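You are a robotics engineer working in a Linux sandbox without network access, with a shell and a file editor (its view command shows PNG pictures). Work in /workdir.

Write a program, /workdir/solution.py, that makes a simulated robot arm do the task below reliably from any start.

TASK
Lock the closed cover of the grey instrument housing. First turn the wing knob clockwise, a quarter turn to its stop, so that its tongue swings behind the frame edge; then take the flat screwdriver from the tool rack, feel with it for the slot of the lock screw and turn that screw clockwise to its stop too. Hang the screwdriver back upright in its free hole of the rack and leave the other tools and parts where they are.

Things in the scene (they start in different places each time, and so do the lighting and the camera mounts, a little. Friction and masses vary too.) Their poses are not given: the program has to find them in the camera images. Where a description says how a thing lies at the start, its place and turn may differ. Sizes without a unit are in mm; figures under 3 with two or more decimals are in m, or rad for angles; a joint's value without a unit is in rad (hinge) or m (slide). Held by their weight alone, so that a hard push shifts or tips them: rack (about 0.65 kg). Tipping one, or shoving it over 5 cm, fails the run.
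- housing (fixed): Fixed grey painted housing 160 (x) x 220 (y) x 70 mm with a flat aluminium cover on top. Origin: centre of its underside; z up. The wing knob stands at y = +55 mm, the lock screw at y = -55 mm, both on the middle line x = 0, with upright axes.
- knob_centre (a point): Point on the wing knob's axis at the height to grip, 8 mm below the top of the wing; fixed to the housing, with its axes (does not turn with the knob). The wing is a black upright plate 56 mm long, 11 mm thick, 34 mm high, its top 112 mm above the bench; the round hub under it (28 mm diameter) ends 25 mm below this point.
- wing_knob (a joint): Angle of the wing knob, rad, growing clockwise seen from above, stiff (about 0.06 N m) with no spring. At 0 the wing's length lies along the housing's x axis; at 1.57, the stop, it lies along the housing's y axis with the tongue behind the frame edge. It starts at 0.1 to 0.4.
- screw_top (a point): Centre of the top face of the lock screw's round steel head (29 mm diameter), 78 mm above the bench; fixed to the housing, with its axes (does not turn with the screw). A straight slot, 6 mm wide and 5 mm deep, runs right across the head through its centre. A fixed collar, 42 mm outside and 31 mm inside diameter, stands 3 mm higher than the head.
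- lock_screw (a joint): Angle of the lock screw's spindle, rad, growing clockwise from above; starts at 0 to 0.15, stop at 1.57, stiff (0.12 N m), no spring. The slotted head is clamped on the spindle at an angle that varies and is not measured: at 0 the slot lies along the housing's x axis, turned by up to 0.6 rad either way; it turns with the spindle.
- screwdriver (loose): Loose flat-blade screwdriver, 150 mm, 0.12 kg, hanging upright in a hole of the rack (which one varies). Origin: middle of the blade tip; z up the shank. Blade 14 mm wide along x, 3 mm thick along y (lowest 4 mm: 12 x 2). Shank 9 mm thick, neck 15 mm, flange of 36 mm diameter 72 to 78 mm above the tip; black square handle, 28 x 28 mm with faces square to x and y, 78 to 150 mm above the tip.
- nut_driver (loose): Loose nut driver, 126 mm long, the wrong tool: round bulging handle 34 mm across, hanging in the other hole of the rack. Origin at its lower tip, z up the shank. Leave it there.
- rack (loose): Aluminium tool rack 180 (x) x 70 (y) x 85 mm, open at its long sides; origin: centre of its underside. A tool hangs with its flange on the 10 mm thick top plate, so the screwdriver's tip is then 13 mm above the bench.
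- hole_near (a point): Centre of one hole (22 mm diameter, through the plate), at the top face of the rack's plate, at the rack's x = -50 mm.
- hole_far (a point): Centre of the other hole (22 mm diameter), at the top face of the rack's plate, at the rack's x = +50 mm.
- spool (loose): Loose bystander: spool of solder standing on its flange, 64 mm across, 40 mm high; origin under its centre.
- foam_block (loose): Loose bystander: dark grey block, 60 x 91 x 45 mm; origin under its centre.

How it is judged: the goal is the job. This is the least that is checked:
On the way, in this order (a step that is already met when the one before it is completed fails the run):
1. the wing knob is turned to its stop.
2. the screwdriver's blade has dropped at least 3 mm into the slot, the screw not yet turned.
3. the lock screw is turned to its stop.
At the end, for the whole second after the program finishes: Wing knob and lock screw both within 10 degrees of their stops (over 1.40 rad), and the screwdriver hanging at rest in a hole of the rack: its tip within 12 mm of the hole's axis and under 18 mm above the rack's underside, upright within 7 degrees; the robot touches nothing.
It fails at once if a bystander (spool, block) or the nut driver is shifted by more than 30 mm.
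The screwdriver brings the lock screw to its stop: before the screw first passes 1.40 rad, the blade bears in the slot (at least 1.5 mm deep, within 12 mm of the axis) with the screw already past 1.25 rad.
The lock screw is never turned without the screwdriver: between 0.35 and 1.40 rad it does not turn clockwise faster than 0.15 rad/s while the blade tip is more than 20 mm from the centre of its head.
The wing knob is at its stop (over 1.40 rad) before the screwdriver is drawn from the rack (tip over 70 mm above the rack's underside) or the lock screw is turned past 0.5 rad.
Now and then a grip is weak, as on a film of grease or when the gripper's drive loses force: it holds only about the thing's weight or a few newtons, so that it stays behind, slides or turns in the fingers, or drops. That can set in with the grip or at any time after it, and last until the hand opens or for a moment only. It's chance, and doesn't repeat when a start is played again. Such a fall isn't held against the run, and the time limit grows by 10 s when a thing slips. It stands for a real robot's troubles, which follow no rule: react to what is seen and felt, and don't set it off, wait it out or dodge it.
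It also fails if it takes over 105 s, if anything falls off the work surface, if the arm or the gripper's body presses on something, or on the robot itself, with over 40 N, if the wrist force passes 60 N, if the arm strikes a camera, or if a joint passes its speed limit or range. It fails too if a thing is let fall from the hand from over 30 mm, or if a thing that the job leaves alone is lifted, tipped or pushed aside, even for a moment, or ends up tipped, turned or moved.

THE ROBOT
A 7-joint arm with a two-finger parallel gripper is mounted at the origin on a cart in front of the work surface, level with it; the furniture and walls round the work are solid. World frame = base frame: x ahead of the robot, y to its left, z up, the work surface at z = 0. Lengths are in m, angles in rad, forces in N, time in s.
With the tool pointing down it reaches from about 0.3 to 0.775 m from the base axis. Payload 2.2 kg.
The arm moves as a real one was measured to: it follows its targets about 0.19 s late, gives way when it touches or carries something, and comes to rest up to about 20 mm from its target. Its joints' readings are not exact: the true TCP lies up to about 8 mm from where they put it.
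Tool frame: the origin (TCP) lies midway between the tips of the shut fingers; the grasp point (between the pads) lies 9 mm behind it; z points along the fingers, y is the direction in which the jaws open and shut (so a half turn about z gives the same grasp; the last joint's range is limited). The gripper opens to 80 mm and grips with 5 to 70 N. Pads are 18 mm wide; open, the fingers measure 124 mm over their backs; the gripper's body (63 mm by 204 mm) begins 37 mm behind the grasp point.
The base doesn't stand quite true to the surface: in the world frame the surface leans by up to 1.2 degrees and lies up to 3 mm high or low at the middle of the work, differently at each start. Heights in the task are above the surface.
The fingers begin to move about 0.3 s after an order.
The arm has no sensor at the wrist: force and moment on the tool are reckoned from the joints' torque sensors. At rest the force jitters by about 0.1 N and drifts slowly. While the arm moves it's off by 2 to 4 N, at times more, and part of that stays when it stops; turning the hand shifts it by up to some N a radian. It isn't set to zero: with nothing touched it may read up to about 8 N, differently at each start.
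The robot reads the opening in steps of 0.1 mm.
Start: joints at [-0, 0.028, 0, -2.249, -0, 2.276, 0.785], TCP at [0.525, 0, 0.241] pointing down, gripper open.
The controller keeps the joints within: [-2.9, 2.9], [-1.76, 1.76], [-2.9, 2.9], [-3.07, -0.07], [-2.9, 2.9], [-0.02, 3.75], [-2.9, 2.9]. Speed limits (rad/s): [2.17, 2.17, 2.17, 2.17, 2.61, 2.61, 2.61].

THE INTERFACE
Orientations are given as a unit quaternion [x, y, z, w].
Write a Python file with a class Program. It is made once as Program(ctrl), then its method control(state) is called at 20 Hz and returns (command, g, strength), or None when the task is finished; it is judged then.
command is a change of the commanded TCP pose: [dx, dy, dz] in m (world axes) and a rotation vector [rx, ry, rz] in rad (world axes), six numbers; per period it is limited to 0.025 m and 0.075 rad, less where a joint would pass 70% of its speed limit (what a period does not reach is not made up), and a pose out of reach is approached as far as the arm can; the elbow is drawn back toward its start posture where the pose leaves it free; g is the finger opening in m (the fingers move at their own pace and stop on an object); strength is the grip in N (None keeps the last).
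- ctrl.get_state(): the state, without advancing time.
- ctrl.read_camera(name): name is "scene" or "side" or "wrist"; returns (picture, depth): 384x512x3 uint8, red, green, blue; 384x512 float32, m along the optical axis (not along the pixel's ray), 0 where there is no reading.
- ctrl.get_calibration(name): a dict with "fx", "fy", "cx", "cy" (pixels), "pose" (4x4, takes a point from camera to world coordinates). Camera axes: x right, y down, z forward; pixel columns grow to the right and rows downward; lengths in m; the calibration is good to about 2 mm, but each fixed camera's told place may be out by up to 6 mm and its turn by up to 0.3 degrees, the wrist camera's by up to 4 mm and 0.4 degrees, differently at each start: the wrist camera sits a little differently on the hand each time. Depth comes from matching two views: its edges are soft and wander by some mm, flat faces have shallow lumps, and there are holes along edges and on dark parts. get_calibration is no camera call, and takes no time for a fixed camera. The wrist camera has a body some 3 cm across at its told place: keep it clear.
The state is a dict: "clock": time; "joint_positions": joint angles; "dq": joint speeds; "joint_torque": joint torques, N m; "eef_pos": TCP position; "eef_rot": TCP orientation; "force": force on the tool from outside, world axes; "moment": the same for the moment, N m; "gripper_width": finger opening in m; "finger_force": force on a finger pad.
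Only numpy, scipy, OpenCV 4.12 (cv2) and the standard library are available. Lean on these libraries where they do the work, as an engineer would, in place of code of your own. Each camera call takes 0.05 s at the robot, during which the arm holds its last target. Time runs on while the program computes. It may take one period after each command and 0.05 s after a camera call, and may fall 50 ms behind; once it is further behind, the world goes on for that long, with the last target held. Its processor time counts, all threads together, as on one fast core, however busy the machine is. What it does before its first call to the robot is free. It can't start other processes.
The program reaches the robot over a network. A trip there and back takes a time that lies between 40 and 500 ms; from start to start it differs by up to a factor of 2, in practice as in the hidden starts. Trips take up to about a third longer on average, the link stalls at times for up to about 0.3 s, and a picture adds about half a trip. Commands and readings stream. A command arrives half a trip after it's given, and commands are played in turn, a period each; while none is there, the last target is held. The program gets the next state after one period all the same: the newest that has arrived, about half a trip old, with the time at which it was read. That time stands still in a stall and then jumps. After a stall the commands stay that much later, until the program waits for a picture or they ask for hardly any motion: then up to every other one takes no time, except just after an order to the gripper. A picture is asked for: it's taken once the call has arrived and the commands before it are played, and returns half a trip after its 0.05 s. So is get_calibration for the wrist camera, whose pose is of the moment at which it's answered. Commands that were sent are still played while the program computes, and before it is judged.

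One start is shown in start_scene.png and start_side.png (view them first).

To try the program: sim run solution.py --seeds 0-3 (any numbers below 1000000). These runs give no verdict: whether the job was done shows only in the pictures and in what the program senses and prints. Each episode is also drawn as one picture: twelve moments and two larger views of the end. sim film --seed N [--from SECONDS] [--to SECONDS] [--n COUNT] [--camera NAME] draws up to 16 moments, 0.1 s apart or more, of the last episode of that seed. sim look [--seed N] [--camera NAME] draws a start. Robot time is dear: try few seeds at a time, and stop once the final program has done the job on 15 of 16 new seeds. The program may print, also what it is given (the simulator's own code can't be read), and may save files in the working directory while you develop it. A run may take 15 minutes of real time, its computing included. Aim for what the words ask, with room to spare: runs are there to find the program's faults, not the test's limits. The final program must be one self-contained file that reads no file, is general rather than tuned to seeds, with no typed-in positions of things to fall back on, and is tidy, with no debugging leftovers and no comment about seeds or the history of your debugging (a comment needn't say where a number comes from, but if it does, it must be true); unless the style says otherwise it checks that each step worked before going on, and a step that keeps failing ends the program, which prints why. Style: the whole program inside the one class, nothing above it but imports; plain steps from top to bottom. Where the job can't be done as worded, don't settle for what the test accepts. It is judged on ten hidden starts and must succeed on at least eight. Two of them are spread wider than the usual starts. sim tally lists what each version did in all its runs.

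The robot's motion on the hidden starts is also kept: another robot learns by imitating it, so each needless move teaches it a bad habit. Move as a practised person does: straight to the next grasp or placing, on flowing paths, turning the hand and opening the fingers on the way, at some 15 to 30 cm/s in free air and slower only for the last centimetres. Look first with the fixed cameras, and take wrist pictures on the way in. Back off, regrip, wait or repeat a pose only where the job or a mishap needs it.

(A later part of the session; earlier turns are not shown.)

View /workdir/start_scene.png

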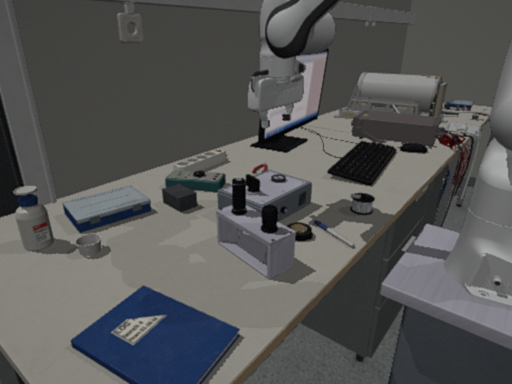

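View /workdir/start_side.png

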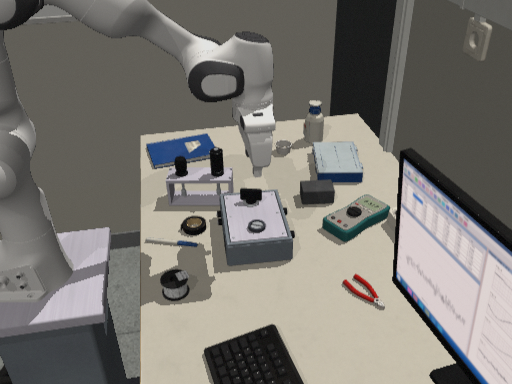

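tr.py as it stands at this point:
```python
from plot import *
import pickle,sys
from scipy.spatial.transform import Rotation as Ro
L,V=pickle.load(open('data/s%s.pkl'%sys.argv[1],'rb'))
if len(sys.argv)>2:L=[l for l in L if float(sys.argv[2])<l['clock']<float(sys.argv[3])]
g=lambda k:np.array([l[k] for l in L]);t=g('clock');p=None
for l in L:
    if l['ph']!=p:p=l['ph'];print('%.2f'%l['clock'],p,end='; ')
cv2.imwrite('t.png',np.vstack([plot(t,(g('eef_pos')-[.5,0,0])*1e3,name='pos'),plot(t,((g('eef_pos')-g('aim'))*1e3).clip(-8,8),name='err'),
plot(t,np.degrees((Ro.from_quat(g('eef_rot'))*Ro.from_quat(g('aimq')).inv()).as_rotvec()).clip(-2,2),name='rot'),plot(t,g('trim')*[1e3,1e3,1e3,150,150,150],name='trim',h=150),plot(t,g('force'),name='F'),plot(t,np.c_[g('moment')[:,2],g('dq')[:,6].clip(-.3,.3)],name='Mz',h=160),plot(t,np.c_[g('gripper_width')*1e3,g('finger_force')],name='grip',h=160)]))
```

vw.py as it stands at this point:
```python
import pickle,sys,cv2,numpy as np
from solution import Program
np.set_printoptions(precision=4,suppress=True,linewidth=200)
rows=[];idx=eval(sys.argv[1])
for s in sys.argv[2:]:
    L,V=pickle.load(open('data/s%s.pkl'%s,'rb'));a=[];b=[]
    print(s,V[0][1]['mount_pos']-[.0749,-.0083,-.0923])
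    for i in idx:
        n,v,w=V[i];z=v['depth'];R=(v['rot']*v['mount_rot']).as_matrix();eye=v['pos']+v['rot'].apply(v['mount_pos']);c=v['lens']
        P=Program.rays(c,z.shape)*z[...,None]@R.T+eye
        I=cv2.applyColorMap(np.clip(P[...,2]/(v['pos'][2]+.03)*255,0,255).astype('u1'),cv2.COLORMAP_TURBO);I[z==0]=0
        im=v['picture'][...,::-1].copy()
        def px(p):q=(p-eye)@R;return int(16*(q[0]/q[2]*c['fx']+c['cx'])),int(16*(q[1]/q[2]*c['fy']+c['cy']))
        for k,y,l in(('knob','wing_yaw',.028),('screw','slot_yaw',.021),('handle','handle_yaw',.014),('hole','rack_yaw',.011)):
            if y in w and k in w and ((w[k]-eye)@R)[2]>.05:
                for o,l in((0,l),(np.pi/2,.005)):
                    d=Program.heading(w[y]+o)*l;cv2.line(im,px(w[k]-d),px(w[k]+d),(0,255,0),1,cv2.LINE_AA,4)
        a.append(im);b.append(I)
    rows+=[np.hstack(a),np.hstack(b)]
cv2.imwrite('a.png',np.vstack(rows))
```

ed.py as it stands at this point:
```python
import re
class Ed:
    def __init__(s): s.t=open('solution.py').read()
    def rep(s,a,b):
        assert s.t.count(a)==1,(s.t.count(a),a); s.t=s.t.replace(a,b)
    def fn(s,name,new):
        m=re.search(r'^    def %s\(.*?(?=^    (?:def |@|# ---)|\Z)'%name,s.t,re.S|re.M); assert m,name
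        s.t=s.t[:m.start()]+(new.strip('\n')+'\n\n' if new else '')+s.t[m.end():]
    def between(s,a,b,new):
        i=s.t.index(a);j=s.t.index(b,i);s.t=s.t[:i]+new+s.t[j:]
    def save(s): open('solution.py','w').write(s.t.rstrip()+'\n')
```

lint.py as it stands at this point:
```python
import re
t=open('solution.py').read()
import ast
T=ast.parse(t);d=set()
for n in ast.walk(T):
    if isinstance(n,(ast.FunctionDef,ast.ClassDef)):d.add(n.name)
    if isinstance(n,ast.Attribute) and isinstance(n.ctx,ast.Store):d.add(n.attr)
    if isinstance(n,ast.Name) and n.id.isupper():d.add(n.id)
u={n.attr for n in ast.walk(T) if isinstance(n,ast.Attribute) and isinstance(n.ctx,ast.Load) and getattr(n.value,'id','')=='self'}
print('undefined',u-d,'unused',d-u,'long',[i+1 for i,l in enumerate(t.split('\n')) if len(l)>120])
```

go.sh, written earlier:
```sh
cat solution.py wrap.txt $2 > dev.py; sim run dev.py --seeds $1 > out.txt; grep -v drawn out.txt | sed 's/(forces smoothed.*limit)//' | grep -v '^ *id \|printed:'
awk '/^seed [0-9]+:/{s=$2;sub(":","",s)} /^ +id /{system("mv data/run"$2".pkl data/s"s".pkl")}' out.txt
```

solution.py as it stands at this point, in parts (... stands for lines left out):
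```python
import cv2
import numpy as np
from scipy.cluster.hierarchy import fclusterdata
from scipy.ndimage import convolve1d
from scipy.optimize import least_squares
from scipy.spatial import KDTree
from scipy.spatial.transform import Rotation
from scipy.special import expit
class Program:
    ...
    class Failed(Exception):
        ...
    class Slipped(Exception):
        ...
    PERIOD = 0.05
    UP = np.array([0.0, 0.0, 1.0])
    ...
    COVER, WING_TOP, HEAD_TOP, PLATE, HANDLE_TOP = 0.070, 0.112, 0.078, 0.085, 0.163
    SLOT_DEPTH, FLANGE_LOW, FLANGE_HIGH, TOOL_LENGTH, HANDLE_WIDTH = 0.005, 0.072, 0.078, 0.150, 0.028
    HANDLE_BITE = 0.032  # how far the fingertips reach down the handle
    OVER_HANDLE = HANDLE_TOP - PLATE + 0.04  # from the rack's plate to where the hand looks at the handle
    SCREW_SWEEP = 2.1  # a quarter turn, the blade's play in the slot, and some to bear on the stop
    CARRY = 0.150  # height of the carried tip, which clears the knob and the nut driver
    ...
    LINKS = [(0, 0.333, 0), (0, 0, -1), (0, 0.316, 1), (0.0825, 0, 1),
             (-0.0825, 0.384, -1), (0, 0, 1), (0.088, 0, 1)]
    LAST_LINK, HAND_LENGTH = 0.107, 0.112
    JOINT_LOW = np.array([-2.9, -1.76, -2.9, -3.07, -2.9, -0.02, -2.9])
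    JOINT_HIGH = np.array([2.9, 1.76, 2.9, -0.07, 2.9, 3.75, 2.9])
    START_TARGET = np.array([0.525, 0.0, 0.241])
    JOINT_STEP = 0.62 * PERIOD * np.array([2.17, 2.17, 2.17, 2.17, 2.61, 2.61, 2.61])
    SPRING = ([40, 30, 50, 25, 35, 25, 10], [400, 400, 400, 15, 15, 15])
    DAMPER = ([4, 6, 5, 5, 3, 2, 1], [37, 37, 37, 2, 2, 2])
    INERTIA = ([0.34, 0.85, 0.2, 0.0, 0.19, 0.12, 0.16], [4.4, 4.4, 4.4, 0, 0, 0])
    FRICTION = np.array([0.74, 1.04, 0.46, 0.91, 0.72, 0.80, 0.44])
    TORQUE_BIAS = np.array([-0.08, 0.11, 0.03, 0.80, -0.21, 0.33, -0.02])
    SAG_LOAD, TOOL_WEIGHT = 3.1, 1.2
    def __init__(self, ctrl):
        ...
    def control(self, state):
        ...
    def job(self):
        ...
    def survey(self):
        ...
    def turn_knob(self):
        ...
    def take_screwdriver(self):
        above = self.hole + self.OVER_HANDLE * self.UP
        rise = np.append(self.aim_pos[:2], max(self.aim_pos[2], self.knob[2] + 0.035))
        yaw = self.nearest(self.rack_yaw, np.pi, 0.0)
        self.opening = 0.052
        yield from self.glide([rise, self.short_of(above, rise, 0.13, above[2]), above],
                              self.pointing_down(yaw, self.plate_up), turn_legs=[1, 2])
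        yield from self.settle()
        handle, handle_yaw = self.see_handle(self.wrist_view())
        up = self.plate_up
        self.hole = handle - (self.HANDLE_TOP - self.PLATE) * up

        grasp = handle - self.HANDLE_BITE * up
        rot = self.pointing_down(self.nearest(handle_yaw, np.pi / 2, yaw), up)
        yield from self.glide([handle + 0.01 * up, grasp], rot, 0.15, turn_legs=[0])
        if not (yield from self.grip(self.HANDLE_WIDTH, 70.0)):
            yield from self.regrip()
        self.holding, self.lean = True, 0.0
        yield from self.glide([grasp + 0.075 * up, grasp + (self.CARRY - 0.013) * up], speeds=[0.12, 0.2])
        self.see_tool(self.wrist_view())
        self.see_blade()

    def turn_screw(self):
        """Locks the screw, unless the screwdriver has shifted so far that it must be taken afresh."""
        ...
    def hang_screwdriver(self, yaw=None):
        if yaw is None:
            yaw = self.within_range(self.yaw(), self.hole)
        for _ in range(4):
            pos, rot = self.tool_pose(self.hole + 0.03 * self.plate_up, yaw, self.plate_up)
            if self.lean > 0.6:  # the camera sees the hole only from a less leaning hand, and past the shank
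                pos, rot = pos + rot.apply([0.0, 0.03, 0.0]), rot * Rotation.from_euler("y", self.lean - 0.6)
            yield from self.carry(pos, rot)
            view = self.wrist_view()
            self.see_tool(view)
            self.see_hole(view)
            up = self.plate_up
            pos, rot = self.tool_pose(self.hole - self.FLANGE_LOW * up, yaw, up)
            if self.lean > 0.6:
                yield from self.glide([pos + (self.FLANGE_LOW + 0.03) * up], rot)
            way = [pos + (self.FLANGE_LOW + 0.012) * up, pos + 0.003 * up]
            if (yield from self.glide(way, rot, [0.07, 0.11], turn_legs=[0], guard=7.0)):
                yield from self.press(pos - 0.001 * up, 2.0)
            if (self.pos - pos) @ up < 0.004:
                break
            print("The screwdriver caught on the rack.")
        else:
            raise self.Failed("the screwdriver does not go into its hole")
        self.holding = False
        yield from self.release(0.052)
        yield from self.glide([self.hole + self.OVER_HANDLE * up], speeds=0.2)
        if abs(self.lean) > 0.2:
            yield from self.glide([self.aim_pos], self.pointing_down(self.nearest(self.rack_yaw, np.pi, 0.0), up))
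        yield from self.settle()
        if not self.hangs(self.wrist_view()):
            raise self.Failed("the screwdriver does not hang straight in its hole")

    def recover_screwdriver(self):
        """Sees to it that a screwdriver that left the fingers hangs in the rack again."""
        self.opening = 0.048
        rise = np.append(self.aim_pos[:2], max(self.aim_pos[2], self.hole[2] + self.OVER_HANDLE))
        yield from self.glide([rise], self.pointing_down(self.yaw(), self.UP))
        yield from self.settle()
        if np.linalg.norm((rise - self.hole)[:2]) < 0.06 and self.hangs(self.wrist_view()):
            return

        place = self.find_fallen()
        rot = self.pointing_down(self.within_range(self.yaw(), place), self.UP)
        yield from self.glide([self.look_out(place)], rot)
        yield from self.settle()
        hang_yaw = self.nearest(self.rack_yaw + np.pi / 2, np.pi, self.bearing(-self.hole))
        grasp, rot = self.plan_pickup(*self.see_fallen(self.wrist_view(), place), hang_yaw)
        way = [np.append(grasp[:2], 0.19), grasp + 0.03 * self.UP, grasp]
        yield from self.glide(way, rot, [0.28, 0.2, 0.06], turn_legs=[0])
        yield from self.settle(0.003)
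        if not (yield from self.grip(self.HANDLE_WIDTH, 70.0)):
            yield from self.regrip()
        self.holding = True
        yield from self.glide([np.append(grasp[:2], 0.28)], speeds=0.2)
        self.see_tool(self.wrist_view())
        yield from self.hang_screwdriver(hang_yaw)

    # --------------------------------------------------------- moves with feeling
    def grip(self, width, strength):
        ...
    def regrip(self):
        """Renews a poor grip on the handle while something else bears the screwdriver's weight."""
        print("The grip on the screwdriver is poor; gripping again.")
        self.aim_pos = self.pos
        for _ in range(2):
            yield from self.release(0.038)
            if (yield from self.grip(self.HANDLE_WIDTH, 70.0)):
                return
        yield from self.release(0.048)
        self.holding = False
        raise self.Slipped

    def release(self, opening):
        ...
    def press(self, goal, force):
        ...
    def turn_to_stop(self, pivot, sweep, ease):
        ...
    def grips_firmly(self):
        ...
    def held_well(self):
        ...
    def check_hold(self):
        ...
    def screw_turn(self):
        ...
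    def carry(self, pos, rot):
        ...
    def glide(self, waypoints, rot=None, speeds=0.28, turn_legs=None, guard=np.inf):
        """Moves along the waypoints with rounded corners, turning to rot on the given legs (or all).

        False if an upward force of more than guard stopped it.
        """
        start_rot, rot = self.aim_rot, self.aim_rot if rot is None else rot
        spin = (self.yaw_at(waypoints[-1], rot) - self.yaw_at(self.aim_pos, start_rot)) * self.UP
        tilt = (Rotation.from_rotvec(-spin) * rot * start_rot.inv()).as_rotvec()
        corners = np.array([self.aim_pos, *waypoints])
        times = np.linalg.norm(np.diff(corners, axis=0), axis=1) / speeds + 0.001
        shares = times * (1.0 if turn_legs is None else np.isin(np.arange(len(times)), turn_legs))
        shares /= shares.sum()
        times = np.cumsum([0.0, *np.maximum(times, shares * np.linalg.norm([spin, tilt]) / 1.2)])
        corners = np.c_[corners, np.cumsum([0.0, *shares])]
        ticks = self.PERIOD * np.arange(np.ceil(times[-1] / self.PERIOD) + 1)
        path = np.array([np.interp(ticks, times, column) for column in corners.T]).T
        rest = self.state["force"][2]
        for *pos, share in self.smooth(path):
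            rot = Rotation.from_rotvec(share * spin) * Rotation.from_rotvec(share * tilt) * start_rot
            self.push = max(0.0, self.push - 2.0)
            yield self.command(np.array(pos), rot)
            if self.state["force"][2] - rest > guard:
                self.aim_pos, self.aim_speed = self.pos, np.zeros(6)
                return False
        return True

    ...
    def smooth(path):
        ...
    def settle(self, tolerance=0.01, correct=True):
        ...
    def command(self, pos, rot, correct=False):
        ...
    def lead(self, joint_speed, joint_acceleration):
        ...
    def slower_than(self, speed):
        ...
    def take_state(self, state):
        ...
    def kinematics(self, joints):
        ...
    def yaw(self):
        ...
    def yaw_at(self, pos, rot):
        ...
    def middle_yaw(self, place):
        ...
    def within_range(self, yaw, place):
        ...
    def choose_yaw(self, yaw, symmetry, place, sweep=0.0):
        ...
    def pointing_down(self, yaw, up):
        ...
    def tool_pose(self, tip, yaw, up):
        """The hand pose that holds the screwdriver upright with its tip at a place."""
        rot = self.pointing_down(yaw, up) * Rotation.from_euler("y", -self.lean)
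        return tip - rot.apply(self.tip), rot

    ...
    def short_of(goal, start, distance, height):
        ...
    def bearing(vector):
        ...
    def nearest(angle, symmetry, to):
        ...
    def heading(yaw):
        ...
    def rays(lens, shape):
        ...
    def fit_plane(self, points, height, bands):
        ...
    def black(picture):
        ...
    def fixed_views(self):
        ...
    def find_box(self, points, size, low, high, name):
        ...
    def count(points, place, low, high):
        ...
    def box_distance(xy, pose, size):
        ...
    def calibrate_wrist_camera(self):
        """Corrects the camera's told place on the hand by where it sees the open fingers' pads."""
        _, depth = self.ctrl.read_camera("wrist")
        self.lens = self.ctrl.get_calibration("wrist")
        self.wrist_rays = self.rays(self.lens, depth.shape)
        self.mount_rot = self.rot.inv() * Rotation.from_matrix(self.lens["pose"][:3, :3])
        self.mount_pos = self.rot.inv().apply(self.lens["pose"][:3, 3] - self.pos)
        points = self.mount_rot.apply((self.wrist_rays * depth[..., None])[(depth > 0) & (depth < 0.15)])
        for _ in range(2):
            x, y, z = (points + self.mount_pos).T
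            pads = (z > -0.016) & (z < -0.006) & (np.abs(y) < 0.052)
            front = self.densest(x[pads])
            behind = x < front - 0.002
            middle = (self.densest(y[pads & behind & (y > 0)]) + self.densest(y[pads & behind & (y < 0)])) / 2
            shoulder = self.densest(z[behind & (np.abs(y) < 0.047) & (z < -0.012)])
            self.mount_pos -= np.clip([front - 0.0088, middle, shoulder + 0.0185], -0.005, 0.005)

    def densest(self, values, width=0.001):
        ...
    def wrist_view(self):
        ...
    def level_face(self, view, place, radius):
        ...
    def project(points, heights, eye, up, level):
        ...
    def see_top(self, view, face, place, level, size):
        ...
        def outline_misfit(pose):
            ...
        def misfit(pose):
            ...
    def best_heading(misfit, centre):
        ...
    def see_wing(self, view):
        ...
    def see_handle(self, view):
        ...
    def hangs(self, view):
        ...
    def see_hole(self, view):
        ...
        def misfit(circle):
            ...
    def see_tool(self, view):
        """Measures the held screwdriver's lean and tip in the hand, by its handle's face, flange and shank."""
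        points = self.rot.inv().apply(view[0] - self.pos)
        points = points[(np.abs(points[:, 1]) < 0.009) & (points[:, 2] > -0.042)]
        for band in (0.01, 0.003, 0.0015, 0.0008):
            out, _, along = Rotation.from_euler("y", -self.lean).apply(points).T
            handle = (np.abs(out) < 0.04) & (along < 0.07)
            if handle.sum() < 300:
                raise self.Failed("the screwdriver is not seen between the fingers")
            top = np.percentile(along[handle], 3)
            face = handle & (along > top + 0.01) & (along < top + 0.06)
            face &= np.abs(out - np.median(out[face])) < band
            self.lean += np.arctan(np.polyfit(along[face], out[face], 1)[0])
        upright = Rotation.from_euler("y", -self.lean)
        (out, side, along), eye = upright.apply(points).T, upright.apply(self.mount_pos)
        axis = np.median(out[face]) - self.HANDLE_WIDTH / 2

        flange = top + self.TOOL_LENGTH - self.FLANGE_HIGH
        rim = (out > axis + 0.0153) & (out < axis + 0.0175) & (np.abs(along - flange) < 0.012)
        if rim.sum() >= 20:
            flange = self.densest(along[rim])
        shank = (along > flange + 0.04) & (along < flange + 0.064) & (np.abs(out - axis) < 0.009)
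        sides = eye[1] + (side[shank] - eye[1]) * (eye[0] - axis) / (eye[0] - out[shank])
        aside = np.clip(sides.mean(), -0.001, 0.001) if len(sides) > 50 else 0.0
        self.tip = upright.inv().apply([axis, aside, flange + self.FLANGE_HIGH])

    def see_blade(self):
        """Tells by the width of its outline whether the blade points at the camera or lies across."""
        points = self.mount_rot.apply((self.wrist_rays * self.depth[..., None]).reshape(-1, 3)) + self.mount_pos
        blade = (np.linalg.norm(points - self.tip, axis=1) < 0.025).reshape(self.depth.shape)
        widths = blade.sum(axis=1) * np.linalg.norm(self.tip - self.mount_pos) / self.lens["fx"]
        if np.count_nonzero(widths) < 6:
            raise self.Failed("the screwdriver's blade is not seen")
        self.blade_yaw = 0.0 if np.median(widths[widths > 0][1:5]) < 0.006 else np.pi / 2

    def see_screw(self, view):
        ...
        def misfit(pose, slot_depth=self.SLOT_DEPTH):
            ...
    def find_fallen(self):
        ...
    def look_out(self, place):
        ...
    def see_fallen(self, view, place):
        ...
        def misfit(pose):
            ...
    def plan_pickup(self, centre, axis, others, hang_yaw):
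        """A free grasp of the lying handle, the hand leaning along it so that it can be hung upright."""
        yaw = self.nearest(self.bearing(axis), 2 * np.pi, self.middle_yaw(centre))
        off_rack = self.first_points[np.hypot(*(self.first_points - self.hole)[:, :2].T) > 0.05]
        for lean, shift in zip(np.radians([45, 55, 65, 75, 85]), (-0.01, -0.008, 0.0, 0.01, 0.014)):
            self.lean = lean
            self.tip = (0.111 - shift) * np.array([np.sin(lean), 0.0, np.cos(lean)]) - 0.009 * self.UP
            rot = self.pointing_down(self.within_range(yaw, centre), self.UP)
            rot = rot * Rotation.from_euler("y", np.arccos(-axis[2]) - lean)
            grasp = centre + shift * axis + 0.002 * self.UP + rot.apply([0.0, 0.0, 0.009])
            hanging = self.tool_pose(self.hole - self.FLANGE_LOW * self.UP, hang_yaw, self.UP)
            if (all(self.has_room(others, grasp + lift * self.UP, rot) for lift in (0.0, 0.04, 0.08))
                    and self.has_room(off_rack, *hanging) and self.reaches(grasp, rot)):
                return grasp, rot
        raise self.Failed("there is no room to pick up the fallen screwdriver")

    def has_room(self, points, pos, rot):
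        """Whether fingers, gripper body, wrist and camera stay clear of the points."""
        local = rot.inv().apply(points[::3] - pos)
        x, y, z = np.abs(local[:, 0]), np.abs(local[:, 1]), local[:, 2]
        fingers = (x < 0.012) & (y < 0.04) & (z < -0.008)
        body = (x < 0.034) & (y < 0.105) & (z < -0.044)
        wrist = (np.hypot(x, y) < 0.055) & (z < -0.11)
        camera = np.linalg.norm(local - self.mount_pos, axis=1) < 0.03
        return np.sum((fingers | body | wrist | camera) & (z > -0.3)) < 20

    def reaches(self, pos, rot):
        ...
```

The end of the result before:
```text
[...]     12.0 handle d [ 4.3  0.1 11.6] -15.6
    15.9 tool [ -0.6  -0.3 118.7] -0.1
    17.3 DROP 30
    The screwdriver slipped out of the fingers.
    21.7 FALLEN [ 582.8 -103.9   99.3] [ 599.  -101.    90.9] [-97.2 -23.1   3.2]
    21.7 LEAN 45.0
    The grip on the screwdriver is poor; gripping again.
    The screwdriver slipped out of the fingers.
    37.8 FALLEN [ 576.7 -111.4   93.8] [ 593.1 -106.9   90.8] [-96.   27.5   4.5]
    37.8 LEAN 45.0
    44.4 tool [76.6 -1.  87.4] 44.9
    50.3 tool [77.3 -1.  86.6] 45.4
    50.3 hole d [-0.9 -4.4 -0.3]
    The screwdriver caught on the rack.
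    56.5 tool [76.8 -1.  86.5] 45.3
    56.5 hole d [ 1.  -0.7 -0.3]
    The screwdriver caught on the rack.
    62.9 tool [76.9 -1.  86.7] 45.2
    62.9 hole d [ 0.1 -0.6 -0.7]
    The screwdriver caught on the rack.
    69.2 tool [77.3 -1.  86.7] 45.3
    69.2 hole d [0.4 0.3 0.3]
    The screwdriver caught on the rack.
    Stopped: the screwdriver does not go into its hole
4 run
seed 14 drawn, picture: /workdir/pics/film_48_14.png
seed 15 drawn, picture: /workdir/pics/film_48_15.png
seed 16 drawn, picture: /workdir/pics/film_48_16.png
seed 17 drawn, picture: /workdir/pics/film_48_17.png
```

```bash
cd /workdir; python3 tr.py 17 21 58; cp t.png b.png; python3 tr.py 15 22 42; python3 vw.py=  2>/dev/null; python3 vw.py "(-5,-4,-3,-2)" 15 17; sim film --seed 17 --from 24 --to 55 --n 16 --camera side
```

View /workdir/b.png

View /workdir/t.png

View /workdir/a.png

```text
21.01 recover_screwdriver/glide; 21.16 recover_screwdriver/settle; 21.69 recover_screwdriver/glide; 24.32 recover_screwdriver/settle; 25.82 recover_screwdriver/grip; 27.42 recover_screwdriver/regrip/release; 28.12 recover_screwdriver/regrip/grip; 29.71 recover_screwdriver/regrip/release; 30.57 recover_screwdriver/regrip/grip; 32.17 recover_screwdriver/regrip/release; 33.02 recover_screwdriver/glide; 34.32 recover_screwdriver/settle; 35.56 recover_screwdriver/glide; 37.15 recover_screwdriver/settle; 37.77 recover_screwdriver/glide; 40.11 recover_screwdriver/settle; 41.60 recover_screwdriver/grip; 42.46 recover_screwdriver/glide; 44.44 recover_screwdriver/hang_screwdriver/carry/glide; 48.90 recover_screwdriver/hang_screwdriver/carry/settle; 50.27 recover_screwdriver/hang_screwdriver/glide; 52.68 recover_screwdriver/hang_screwdriver/press; 53.33 recover_screwdriver/hang_screwdriver/press/settle; 53.43 recover_screwdriver/hang_screwdriver/carry/glide; 55.83 recover_screwdriver/hang_screwdriver/carry/settle; 56.52 recover_screwdriver/hang_screwdriver/glide; 22.30 recover_screwdriver/glide; 27.00 recover_screwdriver/settle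; 27.36 recover_screwdriver/grip; 28.15 recover_screwdriver/glide; 30.48 recover_screwdriver/hang_screwdriver/carry/glide; 33.29 recover_screwdriver/hang_screwdriver/carry/settle; 34.04 recover_screwdriver/hang_screwdriver/glide; 36.34 recover_screwdriver/hang_screwdriver/carry/glide; 38.49 recover_screwdriver/hang_screwdriver/carry/settle; 39.59 recover_screwdriver/hang_screwdriver/glide; 41.89 recover_screwdriver/hang_screwdriver/carry/glide; 15 [-0.0012  0.0039  0.0015]
17 [-0.0029  0.0012  0.0017]
picture: /workdir/pics/part_0_17.png
```

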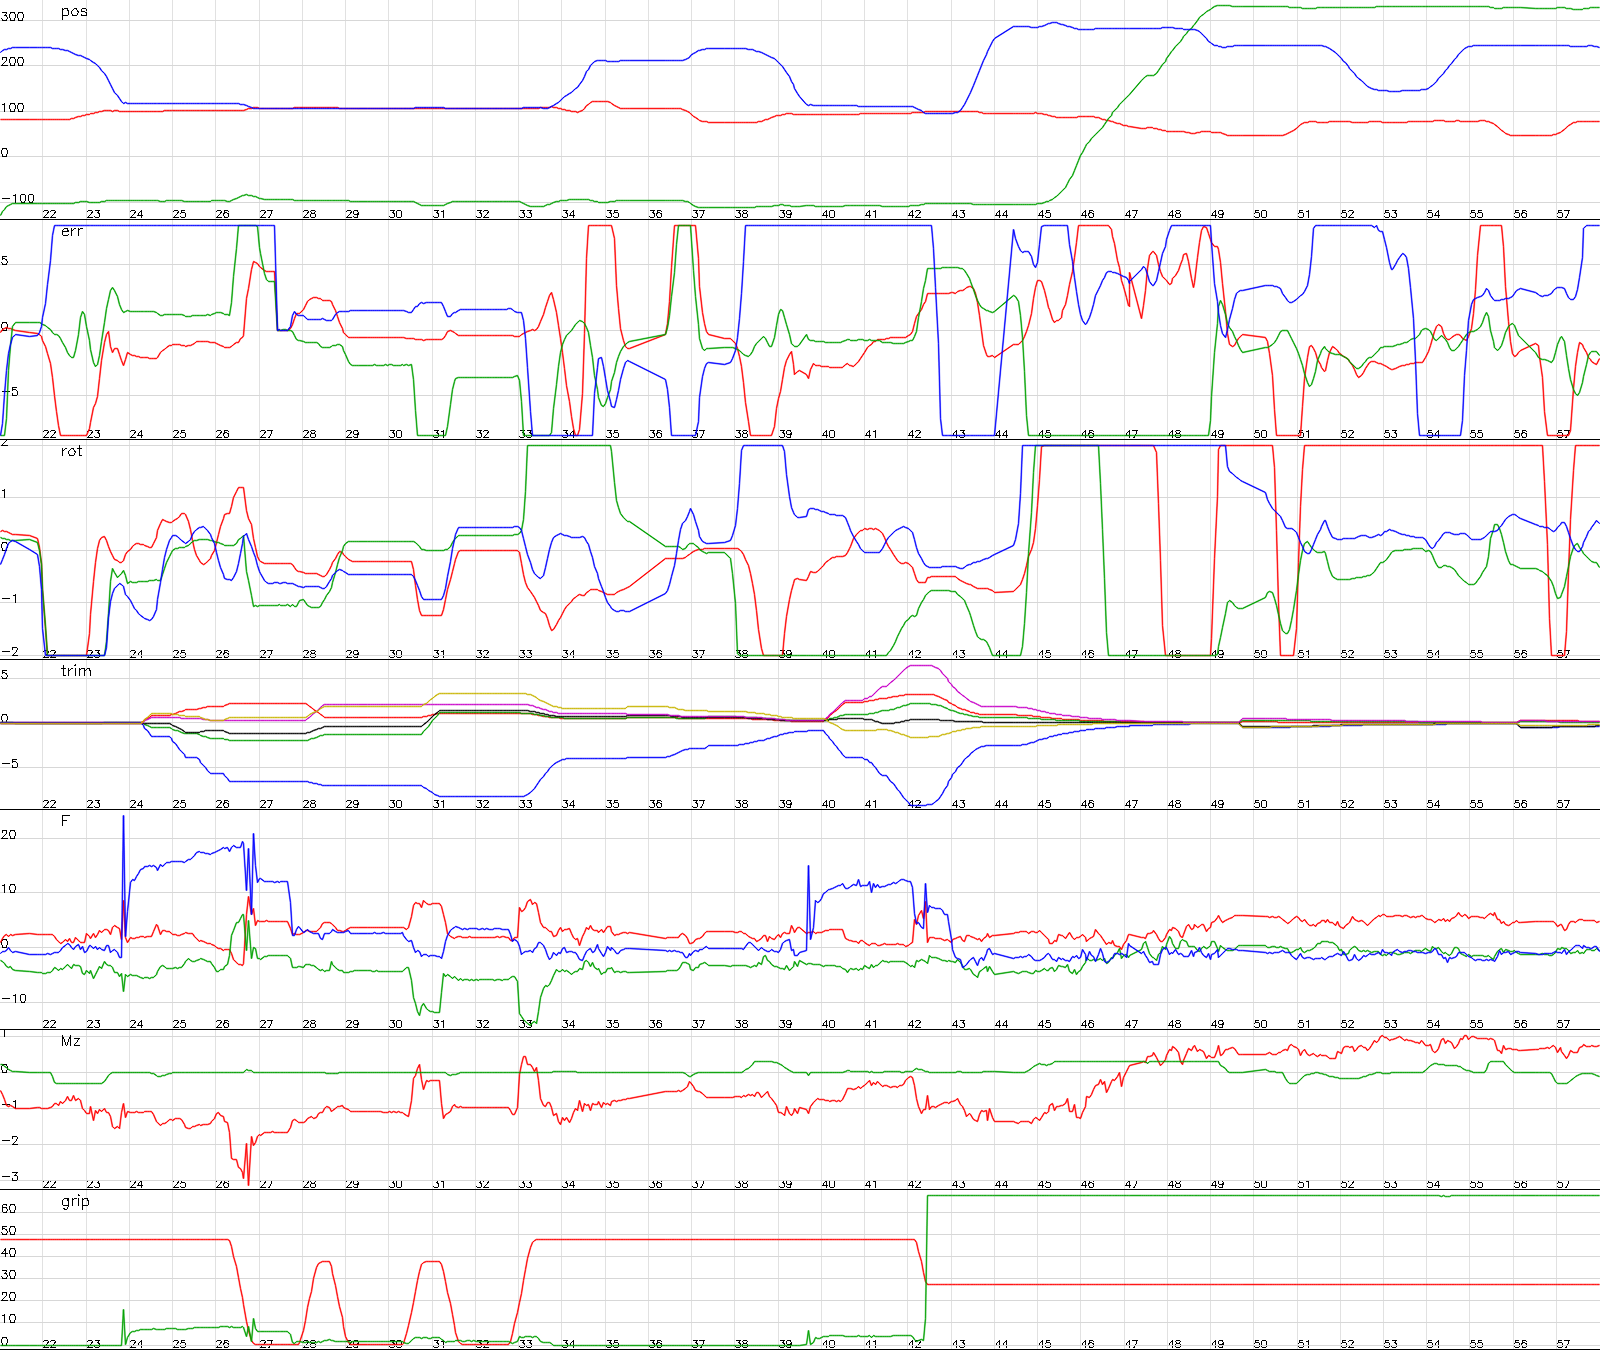

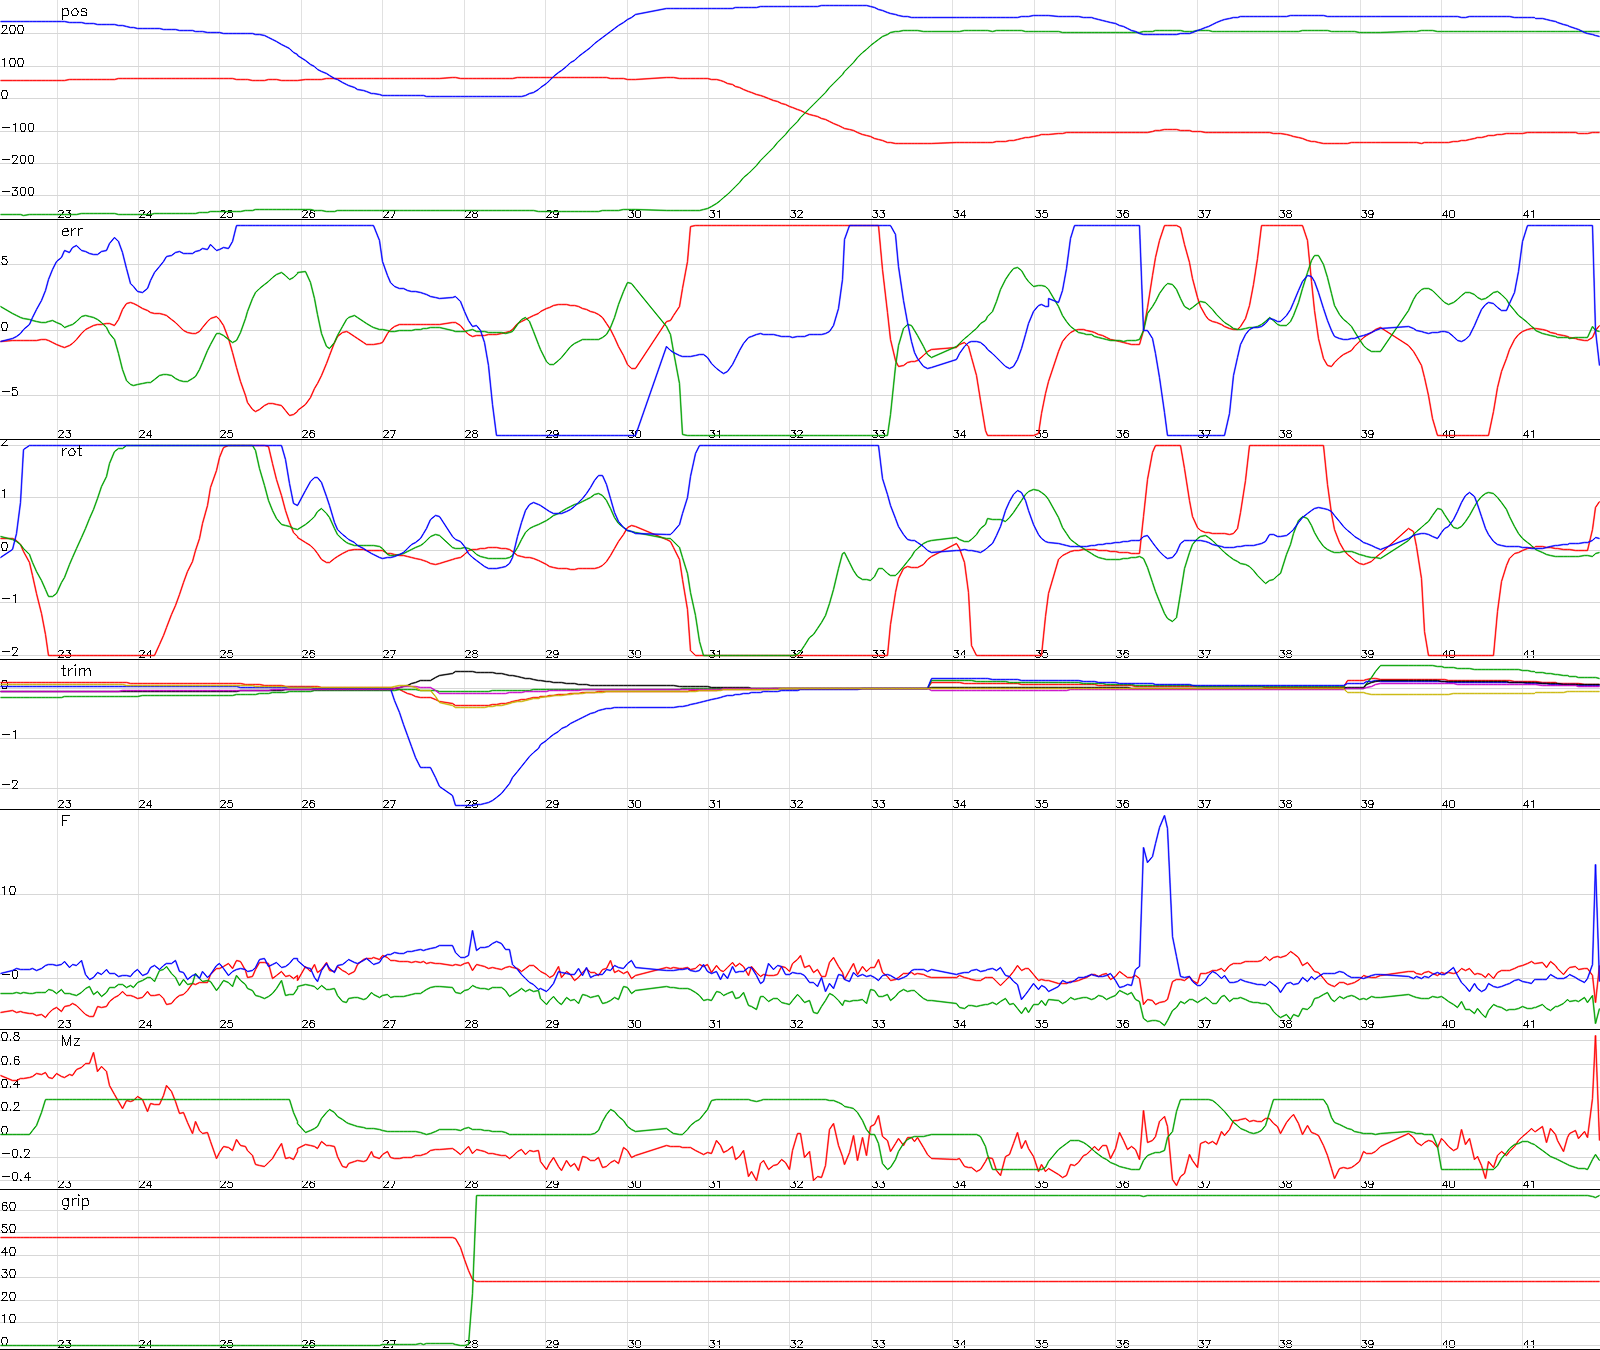

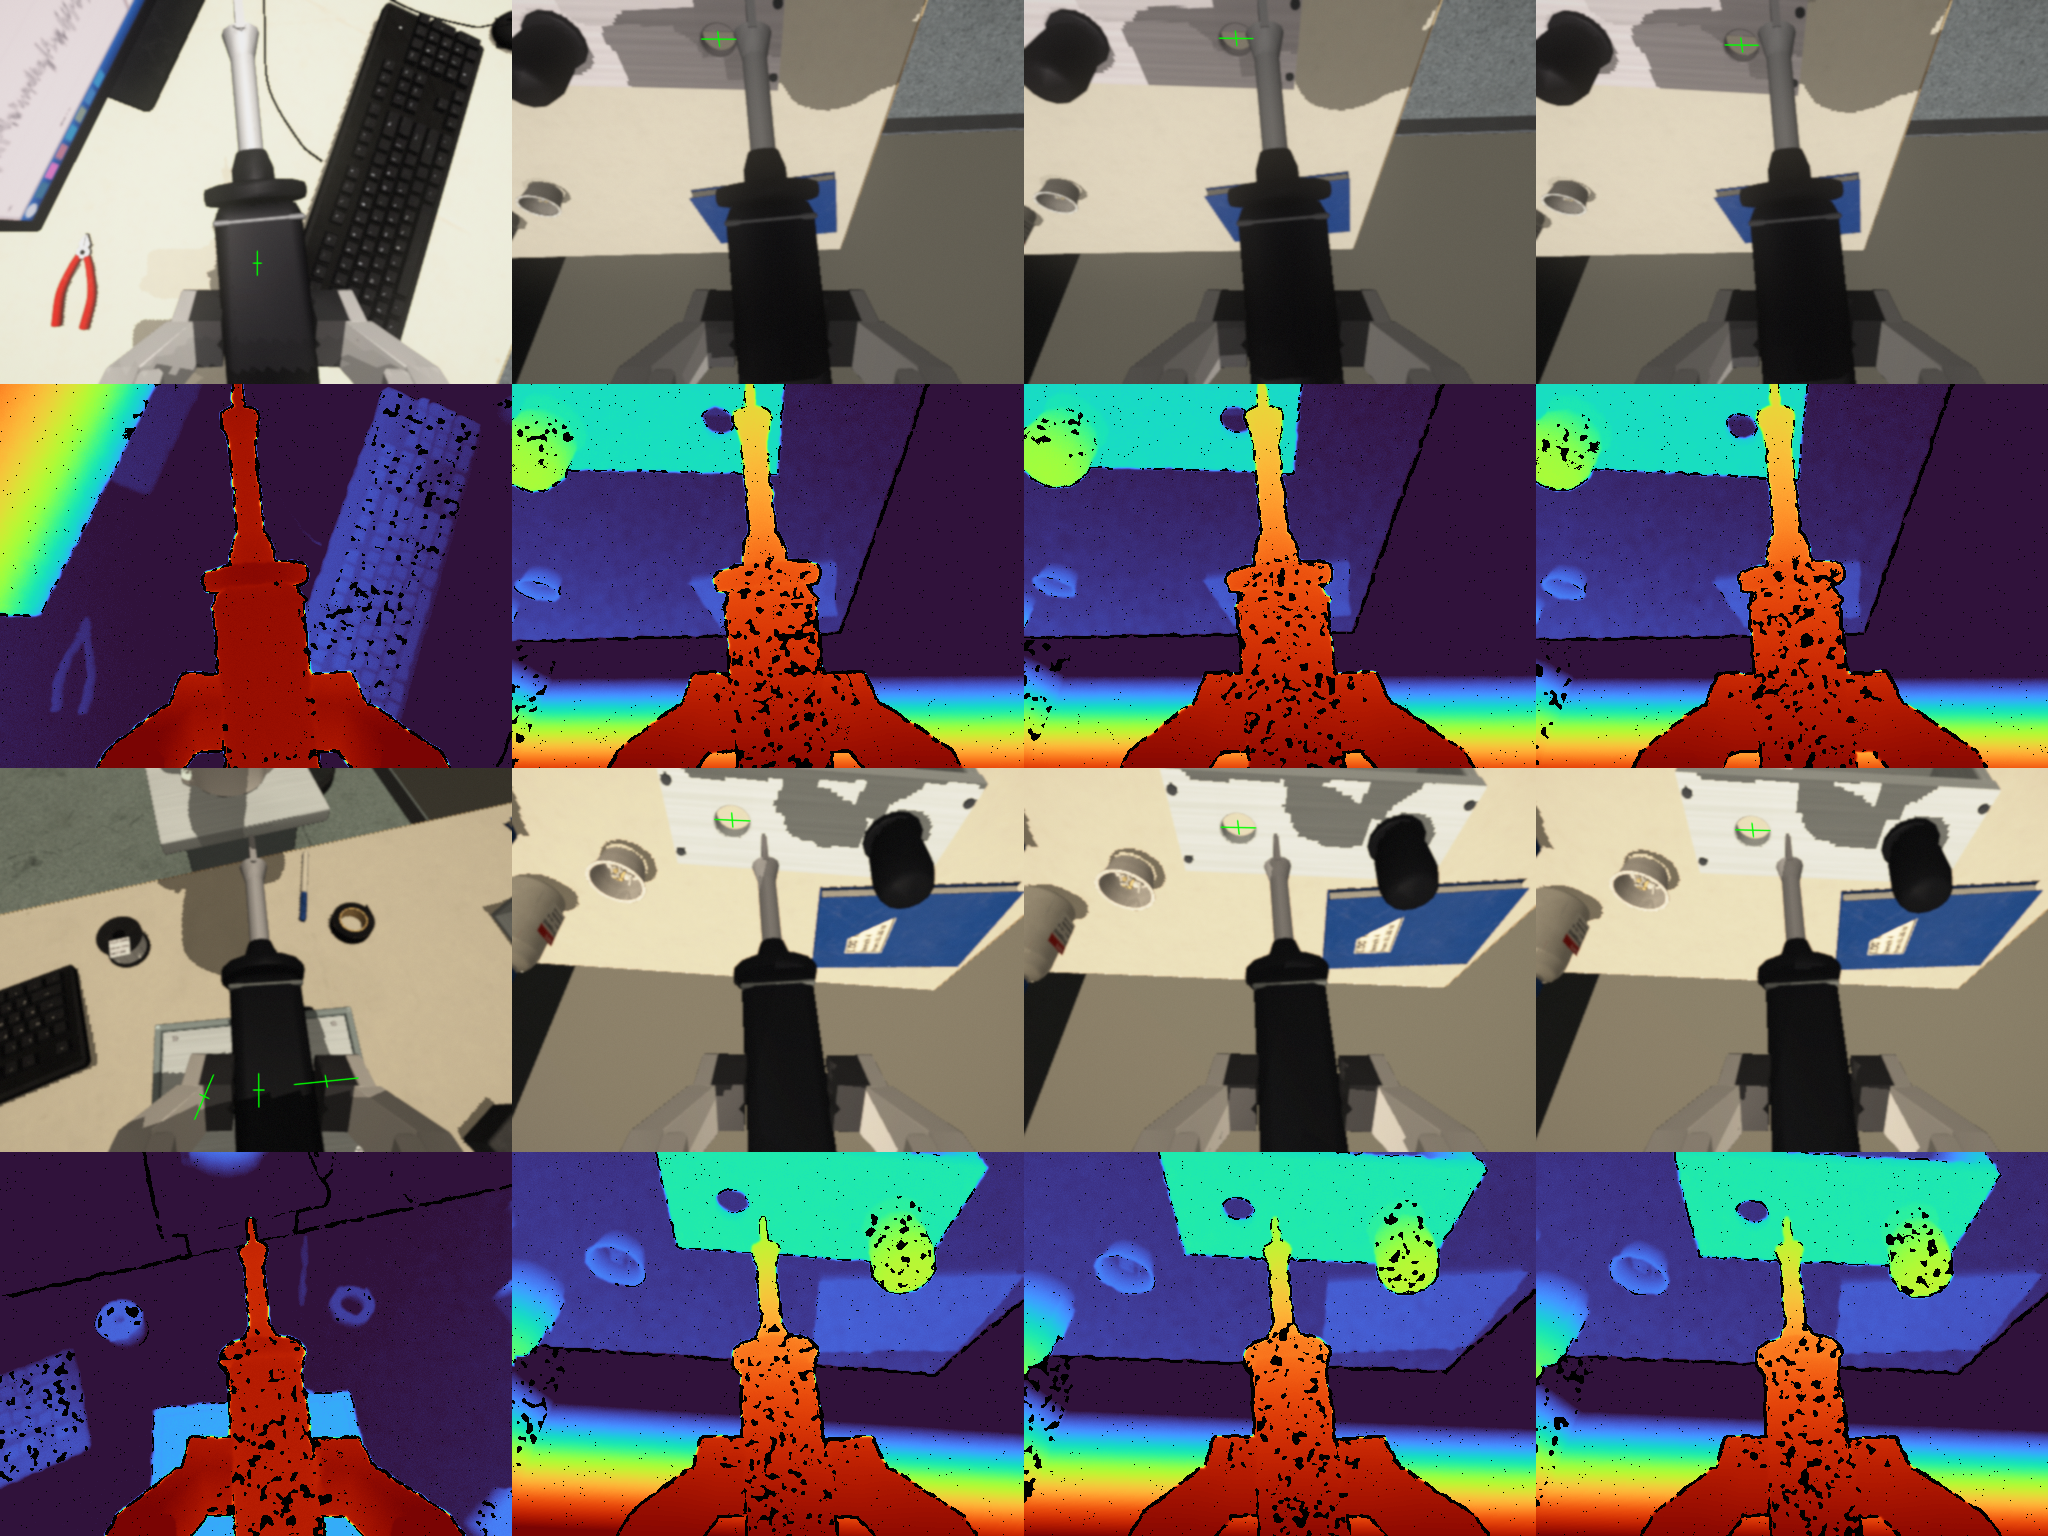

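```bash
cd /workdir; cat > e9.py <<'E'
from ed import Ed
e=Ed()
e.rep("points = points[(np.abs(points[:, 1]) < 0.009) & (points[:, 2] > -0.042)]","points = points[(np.abs(points[:, 1]) < 0.02) & (points[:, 2] > -0.042)]\n        middle = np.abs(points[:, 1]) < 0.009")
e.rep("handle = (np.abs(out) < 0.04) & (along < 0.07)","handle = middle & (np.abs(out) < 0.04) & (along < 0.07)")
e.rep("rim = (out >","rim = middle & (out >")
e.between("        aside = np.clip(sides.mean()","    def see_blade",'''        aside = np.median(sides) if len(sides) > 50 else 0.0
        self.skew = (aside - np.clip(aside, -0.0015, 0.0015)) / (flange + 0.06)
        self.tip = upright.inv().apply([axis, aside + 0.026 * self.skew, flange + self.FLANGE_HIGH])

''')
e.rep('Rotation.from_euler("y", -self.lean)\n        return tip','Rotation.from_euler("yx", [-self.lean, self.skew])\n        return tip')
e.rep("            self.lean = lean\n","            self.lean, self.skew = lean, 0.0\n")
e.rep("screwdriver's lean and tip in the hand, by its handle's face, flange and shank.\"\"\"","screwdriver in the hand's frame, by its handle's face, flange and shank.\n\n        Its lean is toward the camera, its skew toward one finger.\n        \"\"\"")
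e.rep('''        if not (yield from self.grip(self.HANDLE_WIDTH, 70.0)):
            yield from self.regrip()
        self.holding = True
        yield from self.glide([np.append(grasp[:2], 0.28)], speeds=0.2)
        self.see_tool(self.wrist_view())
''','''        if not (yield from self.grip(self.HANDLE_WIDTH, 70.0)):
            yield from self.regrip()
        self.holding = True
        way = [np.append(grasp[:2], 0.21), np.append(grasp[:2], 0.28)]
        yield from self.glide(way, self.pointing_down(yaw, self.UP), 0.2, turn_legs=[1])
        self.see_tool(self.wrist_view())
        yield from self.glide([self.short_of(self.hole, grasp, 0.06, 0.28)],
                              self.pointing_down(self.within_range(hang_yaw, self.hole), self.UP))
''')
e.rep('''        way = [np.append(grasp[:2], 0.19), grasp + 0.03 * self.UP, grasp]
        yield from self.glide(way, rot, [0.28, 0.2, 0.06], turn_legs=[0])
        yield from self.settle(0.003)
''','''        yaw = self.yaw_at(grasp, rot)
        yield from self.glide([np.append(grasp[:2], 0.22)], self.pointing_down(yaw, self.UP))
        way = [np.append(grasp[:2], 0.18), grasp + 0.03 * self.UP, grasp]
        yield from self.glide(way, rot, [0.28, 0.2, 0.06], turn_legs=[0])
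''')
e.rep("np.linalg.norm([spin, tilt]) / 1.2","np.linalg.norm([spin / 1.2, tilt / 0.7])")
e.rep("fingers = (x < 0.012) & (y < 0.04) & (z < -0.008)","fingers = (x < 0.012) & (y < self.opening / 2 + np.minimum(0.014 - 0.4 * z, 0.03)) & (z < -0.008)")
e.rep("(z > -0.3)) < 20","(z > -0.3)) < 12")
e.rep("self.opening = 0.048","self.opening = 0.044")
e.rep("+ 0.002 * self.UP + rot","+ 0.003 * self.UP + rot")
e.rep("rot.apply([0.0, 0.03, 0.0])","rot.apply([0.0, -0.035, 0.0])")
e.rep('''        for _ in range(2):
            yield from self.release(0.038)
''','''        for _ in range(2):
            if self.state["gripper_width"] < self.HANDLE_WIDTH - 0.006:
                break
            yield from self.release(0.038)
''')
e.rep("release(0.048)","release(0.044)")
e.save()
E
python3 e9.py; python3 lint.py; bash go.sh 17-20 x.txt | grep -v 'screw d.*turned 0.0\|wing d'
cat > y.txt <<'E'
    _done=False
    def turn_to_stop(s,*a,**k):
        if s.holding and not s._done: s._done=True; s._weak=True
        return (yield from _Base.turn_to_stop(s,*a,**k))
    _weak=False
    _c=control
    def control(s,st):
        r=s._c(st)
        if r is not None and r[1]>.03: s._weak=False
        return (r[0],r[1],5.) if r is not None and s._weak else r
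E
bash go.sh 21-22 y.txt | grep -v 'screw d.*turned 0.0\|wing d'
```

```text
undefined set() unused {'control', '__init__', 'Program', 'outline_misfit', 'misfit'} long []
seed 17: ran (69.0 s, 0.91 s of it while the program computed)
  peaks : {'wrist_N': 5.9, 'joint_speed': 0.64}
    7.6 turn True 72.5 seat 0
    12.0 handle d [ 4.3  0.  11.6] -15.4
    15.9 tool [ -0.6  -0.4 118.6] -0.1
    17.3 DROP 30
    The screwdriver slipped out of the fingers.
    21.7 FALLEN [ 594.6 -124.5   96.7] [ 613.1 -116.6   90.9] [-99.3  11.2   3.7]
    21.7 LEAN 55.0
    28.6 tool [106.6   1.   73.5] 54.9
    35.6 tool [106.7   1.   73.6] 54.9
    35.6 hole d [ 0.5 -2.9  0.3]
    44.1 handle d [ 1.9  6.1 -0.3] 8.4
    45.1 handle d [ 2.   6.1 -0.1] 8.1
    49.1 tool [ -0.2  -0.5 119.1] -0.0
    52.3 tool [ -0.1  -0.5 119.1] -0.0
    52.3 screw d [ 2.4 -1.6  0.6] turned -4.2
    58.9 turn True 111.1 seat [ 0.7 -0.7  6.5]
    59.5 tool [ -0.4  -0.7 119.2] -0.1
    59.5 screw d [-1.2  0.  -0.8] turned 84.3
    62.9 tool [ -0.4  -1.  119.2] -0.1
    62.9 hole d [-0.9 -1.6  0.6]
    67.5 handle d [-0.  -1.6 -0.6] 34.9
    Done: the knob and the screw are at their stops, the screwdriver hangs in the rack.
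seed 18: ran (23.04 s, 0.77 s of it while the program computed)
  peaks : {'wrist_N': 3.83, 'joint_speed': 0.64}
    7.6 turn True 72.7 seat 0
    11.8 handle d [11.   4.6  8.7] 15.0
    15.6 tool [ -0.6  -0.2 118.7] -0.1
    16.7 DROP 22
    The screwdriver slipped out of the fingers.
    21.6 FALLEN [638.2  16.6  27.9] [663.   15.7  26. ] [-99.8  -5.2   2.7]
    Stopped: there is no room to pick up the fallen screwdriver
seed 19: ran (25.22 s, 0.8 s of it while the program computed)
  peaks : {'wrist_N': 6.45, 'joint_speed': 0.66}
    10.1 turn True 77.2 seat 0
    14.0 handle d [ 7.3 -0.6  5.4] -6.0
    18.0 tool [ -0.2   0.2 118.7] 0.1
    18.5 DROP 12
    The screwdriver slipped out of the fingers.
    23.7 FALLEN [422.9  62.1  28.6] [429.8  43.6  20.8] [-10.1  99.2   7.6]
    Stopped: there is no room to pick up the fallen screwdriver
seed 20: ran (50.73 s, 0.74 s of it while the program computed)
  peaks : {'wrist_N': 6.3, 'joint_speed': 0.39}
    8.5 turn True 84.4 seat 0
    12.7 handle d [10.   7.6  6.2] -14.4
    16.6 tool [  0.9  -0.4 118.8] 0.2
    18.0 DROP 30
    19.0 tool [ -0.1   0.4 143. ] -0.6
    19.0 screw d [ 0.8 -0.4  0.2] turned 1.8
    21.7 tool [ -0.2   0.6 143.3] -0.5
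    21.7 hole d [ 0.9  2.8 -0. ]
    26.8 handle d [-0.1  0.4  0.1] 16.5
    28.4 handle d [-0.1  0.8  0.1] 16.6
    32.5 tool [  0.3   0.1 119.1] -0.1
    35.1 tool [  0.4   0.2 119.2] -0.1
    35.1 screw d [ 0.  -0.1 -0. ] turned -1.5
    40.6 turn True 116.6 seat [0.2 0.2 5.3]
    41.6 tool [  0.6   0.2 119. ] 0.1
    41.6 screw d [ 1.   0.7 -0. ] turned 87.5
    44.5 tool [  0.5   0.3 119.1] -0.0
    44.5 hole d [ 1.3 -1.6 -0. ]
    49.2 handle d [-1.3 -0.4 -0. ] -0.1
    Done: the knob and the screw are at their stops, the screwdriver hangs in the rack.
4 run
seed 21: ran (47.76 s, 0.75 s of it while the program computed)
  peaks : {'wrist_N': 7.43, 'joint_speed': 0.6}
    12.8 handle d [11.1  2.8  6.5] 12.4
    The screwdriver slipped out of the fingers.
    16.4 handle d [ 0.4 -0.1  0.1] 13.7
    17.7 handle d [ 0.5 -0.3 -0.1] 13.5
    21.4 tool [ -0.8  -0.8 118.9] -0.1
    24.9 tool [ -0.8  -0.9 119.1] -0.1
    24.9 screw d [ 0.8 -0.4  0.7] turned -2.8
    31.4 tool [ -0.8  -1.  118.3] -0.8
    31.4 screw d [-0.  -0.2 -0.2] turned 81.6
    The grip on the screwdriver is poor; gripping again.
    34.8 tool [ -1.4  -2.1 120.3] -0.3
    34.8 screw d [ 0.1 -0.3  0.2] turned 84.2
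    39.5 tool [ -1.4  -2.1 120.2] -0.2
    39.5 screw d [-0.2  0.5 -0.2] turned 84.2
    41.9 tool [ -1.3  -2.2 120.4] -0.1
    41.9 hole d [0.2 2.8 0.2]
    46.3 handle d [ 0.9 -0.8 -0.3] -10.8
    Done: the knob and the screw are at their stops, the screwdriver hangs in the rack.
seed 22: ran (43.76 s, 0.7 s of it while the program computed)
  peaks : {'wrist_N': 6.86, 'joint_speed': 0.61}
    11.7 handle d [9.2 1.8 4.3] -31.1
    15.6 tool [  0.6  -0.7 118.5] 0.4
    19.6 tool [  0.4  -0.4 118.2] 0.2
    19.6 screw d [ 0.  -0.7 -0.4] turned -0.2
    26.2 tool [  0.2  -0.4 117.9] -0.0
    26.2 screw d [ 0.1  0.3 -0.2] turned 85.8
    The grip on the screwdriver is poor; gripping again.
    29.9 tool [  0.5  -0.2 121.8] 0.6
    29.9 screw d [ 0.3 -0.1  0.3] turned 85.5
    34.3 tool [  0.5  -0.2 121.7] 0.6
    34.3 screw d [-0.5 -0.1 -0.3] turned 87.2
    37.5 tool [  0.5  -0.3 121.4] 0.6
    37.5 hole d [1.6 2.2 0.3]
    42.3 handle d [ 1.  -0.3 -0.5] 39.3
    Done: the knob and the screw are at their stops, the screwdriver hangs in the rack.
2 run
```

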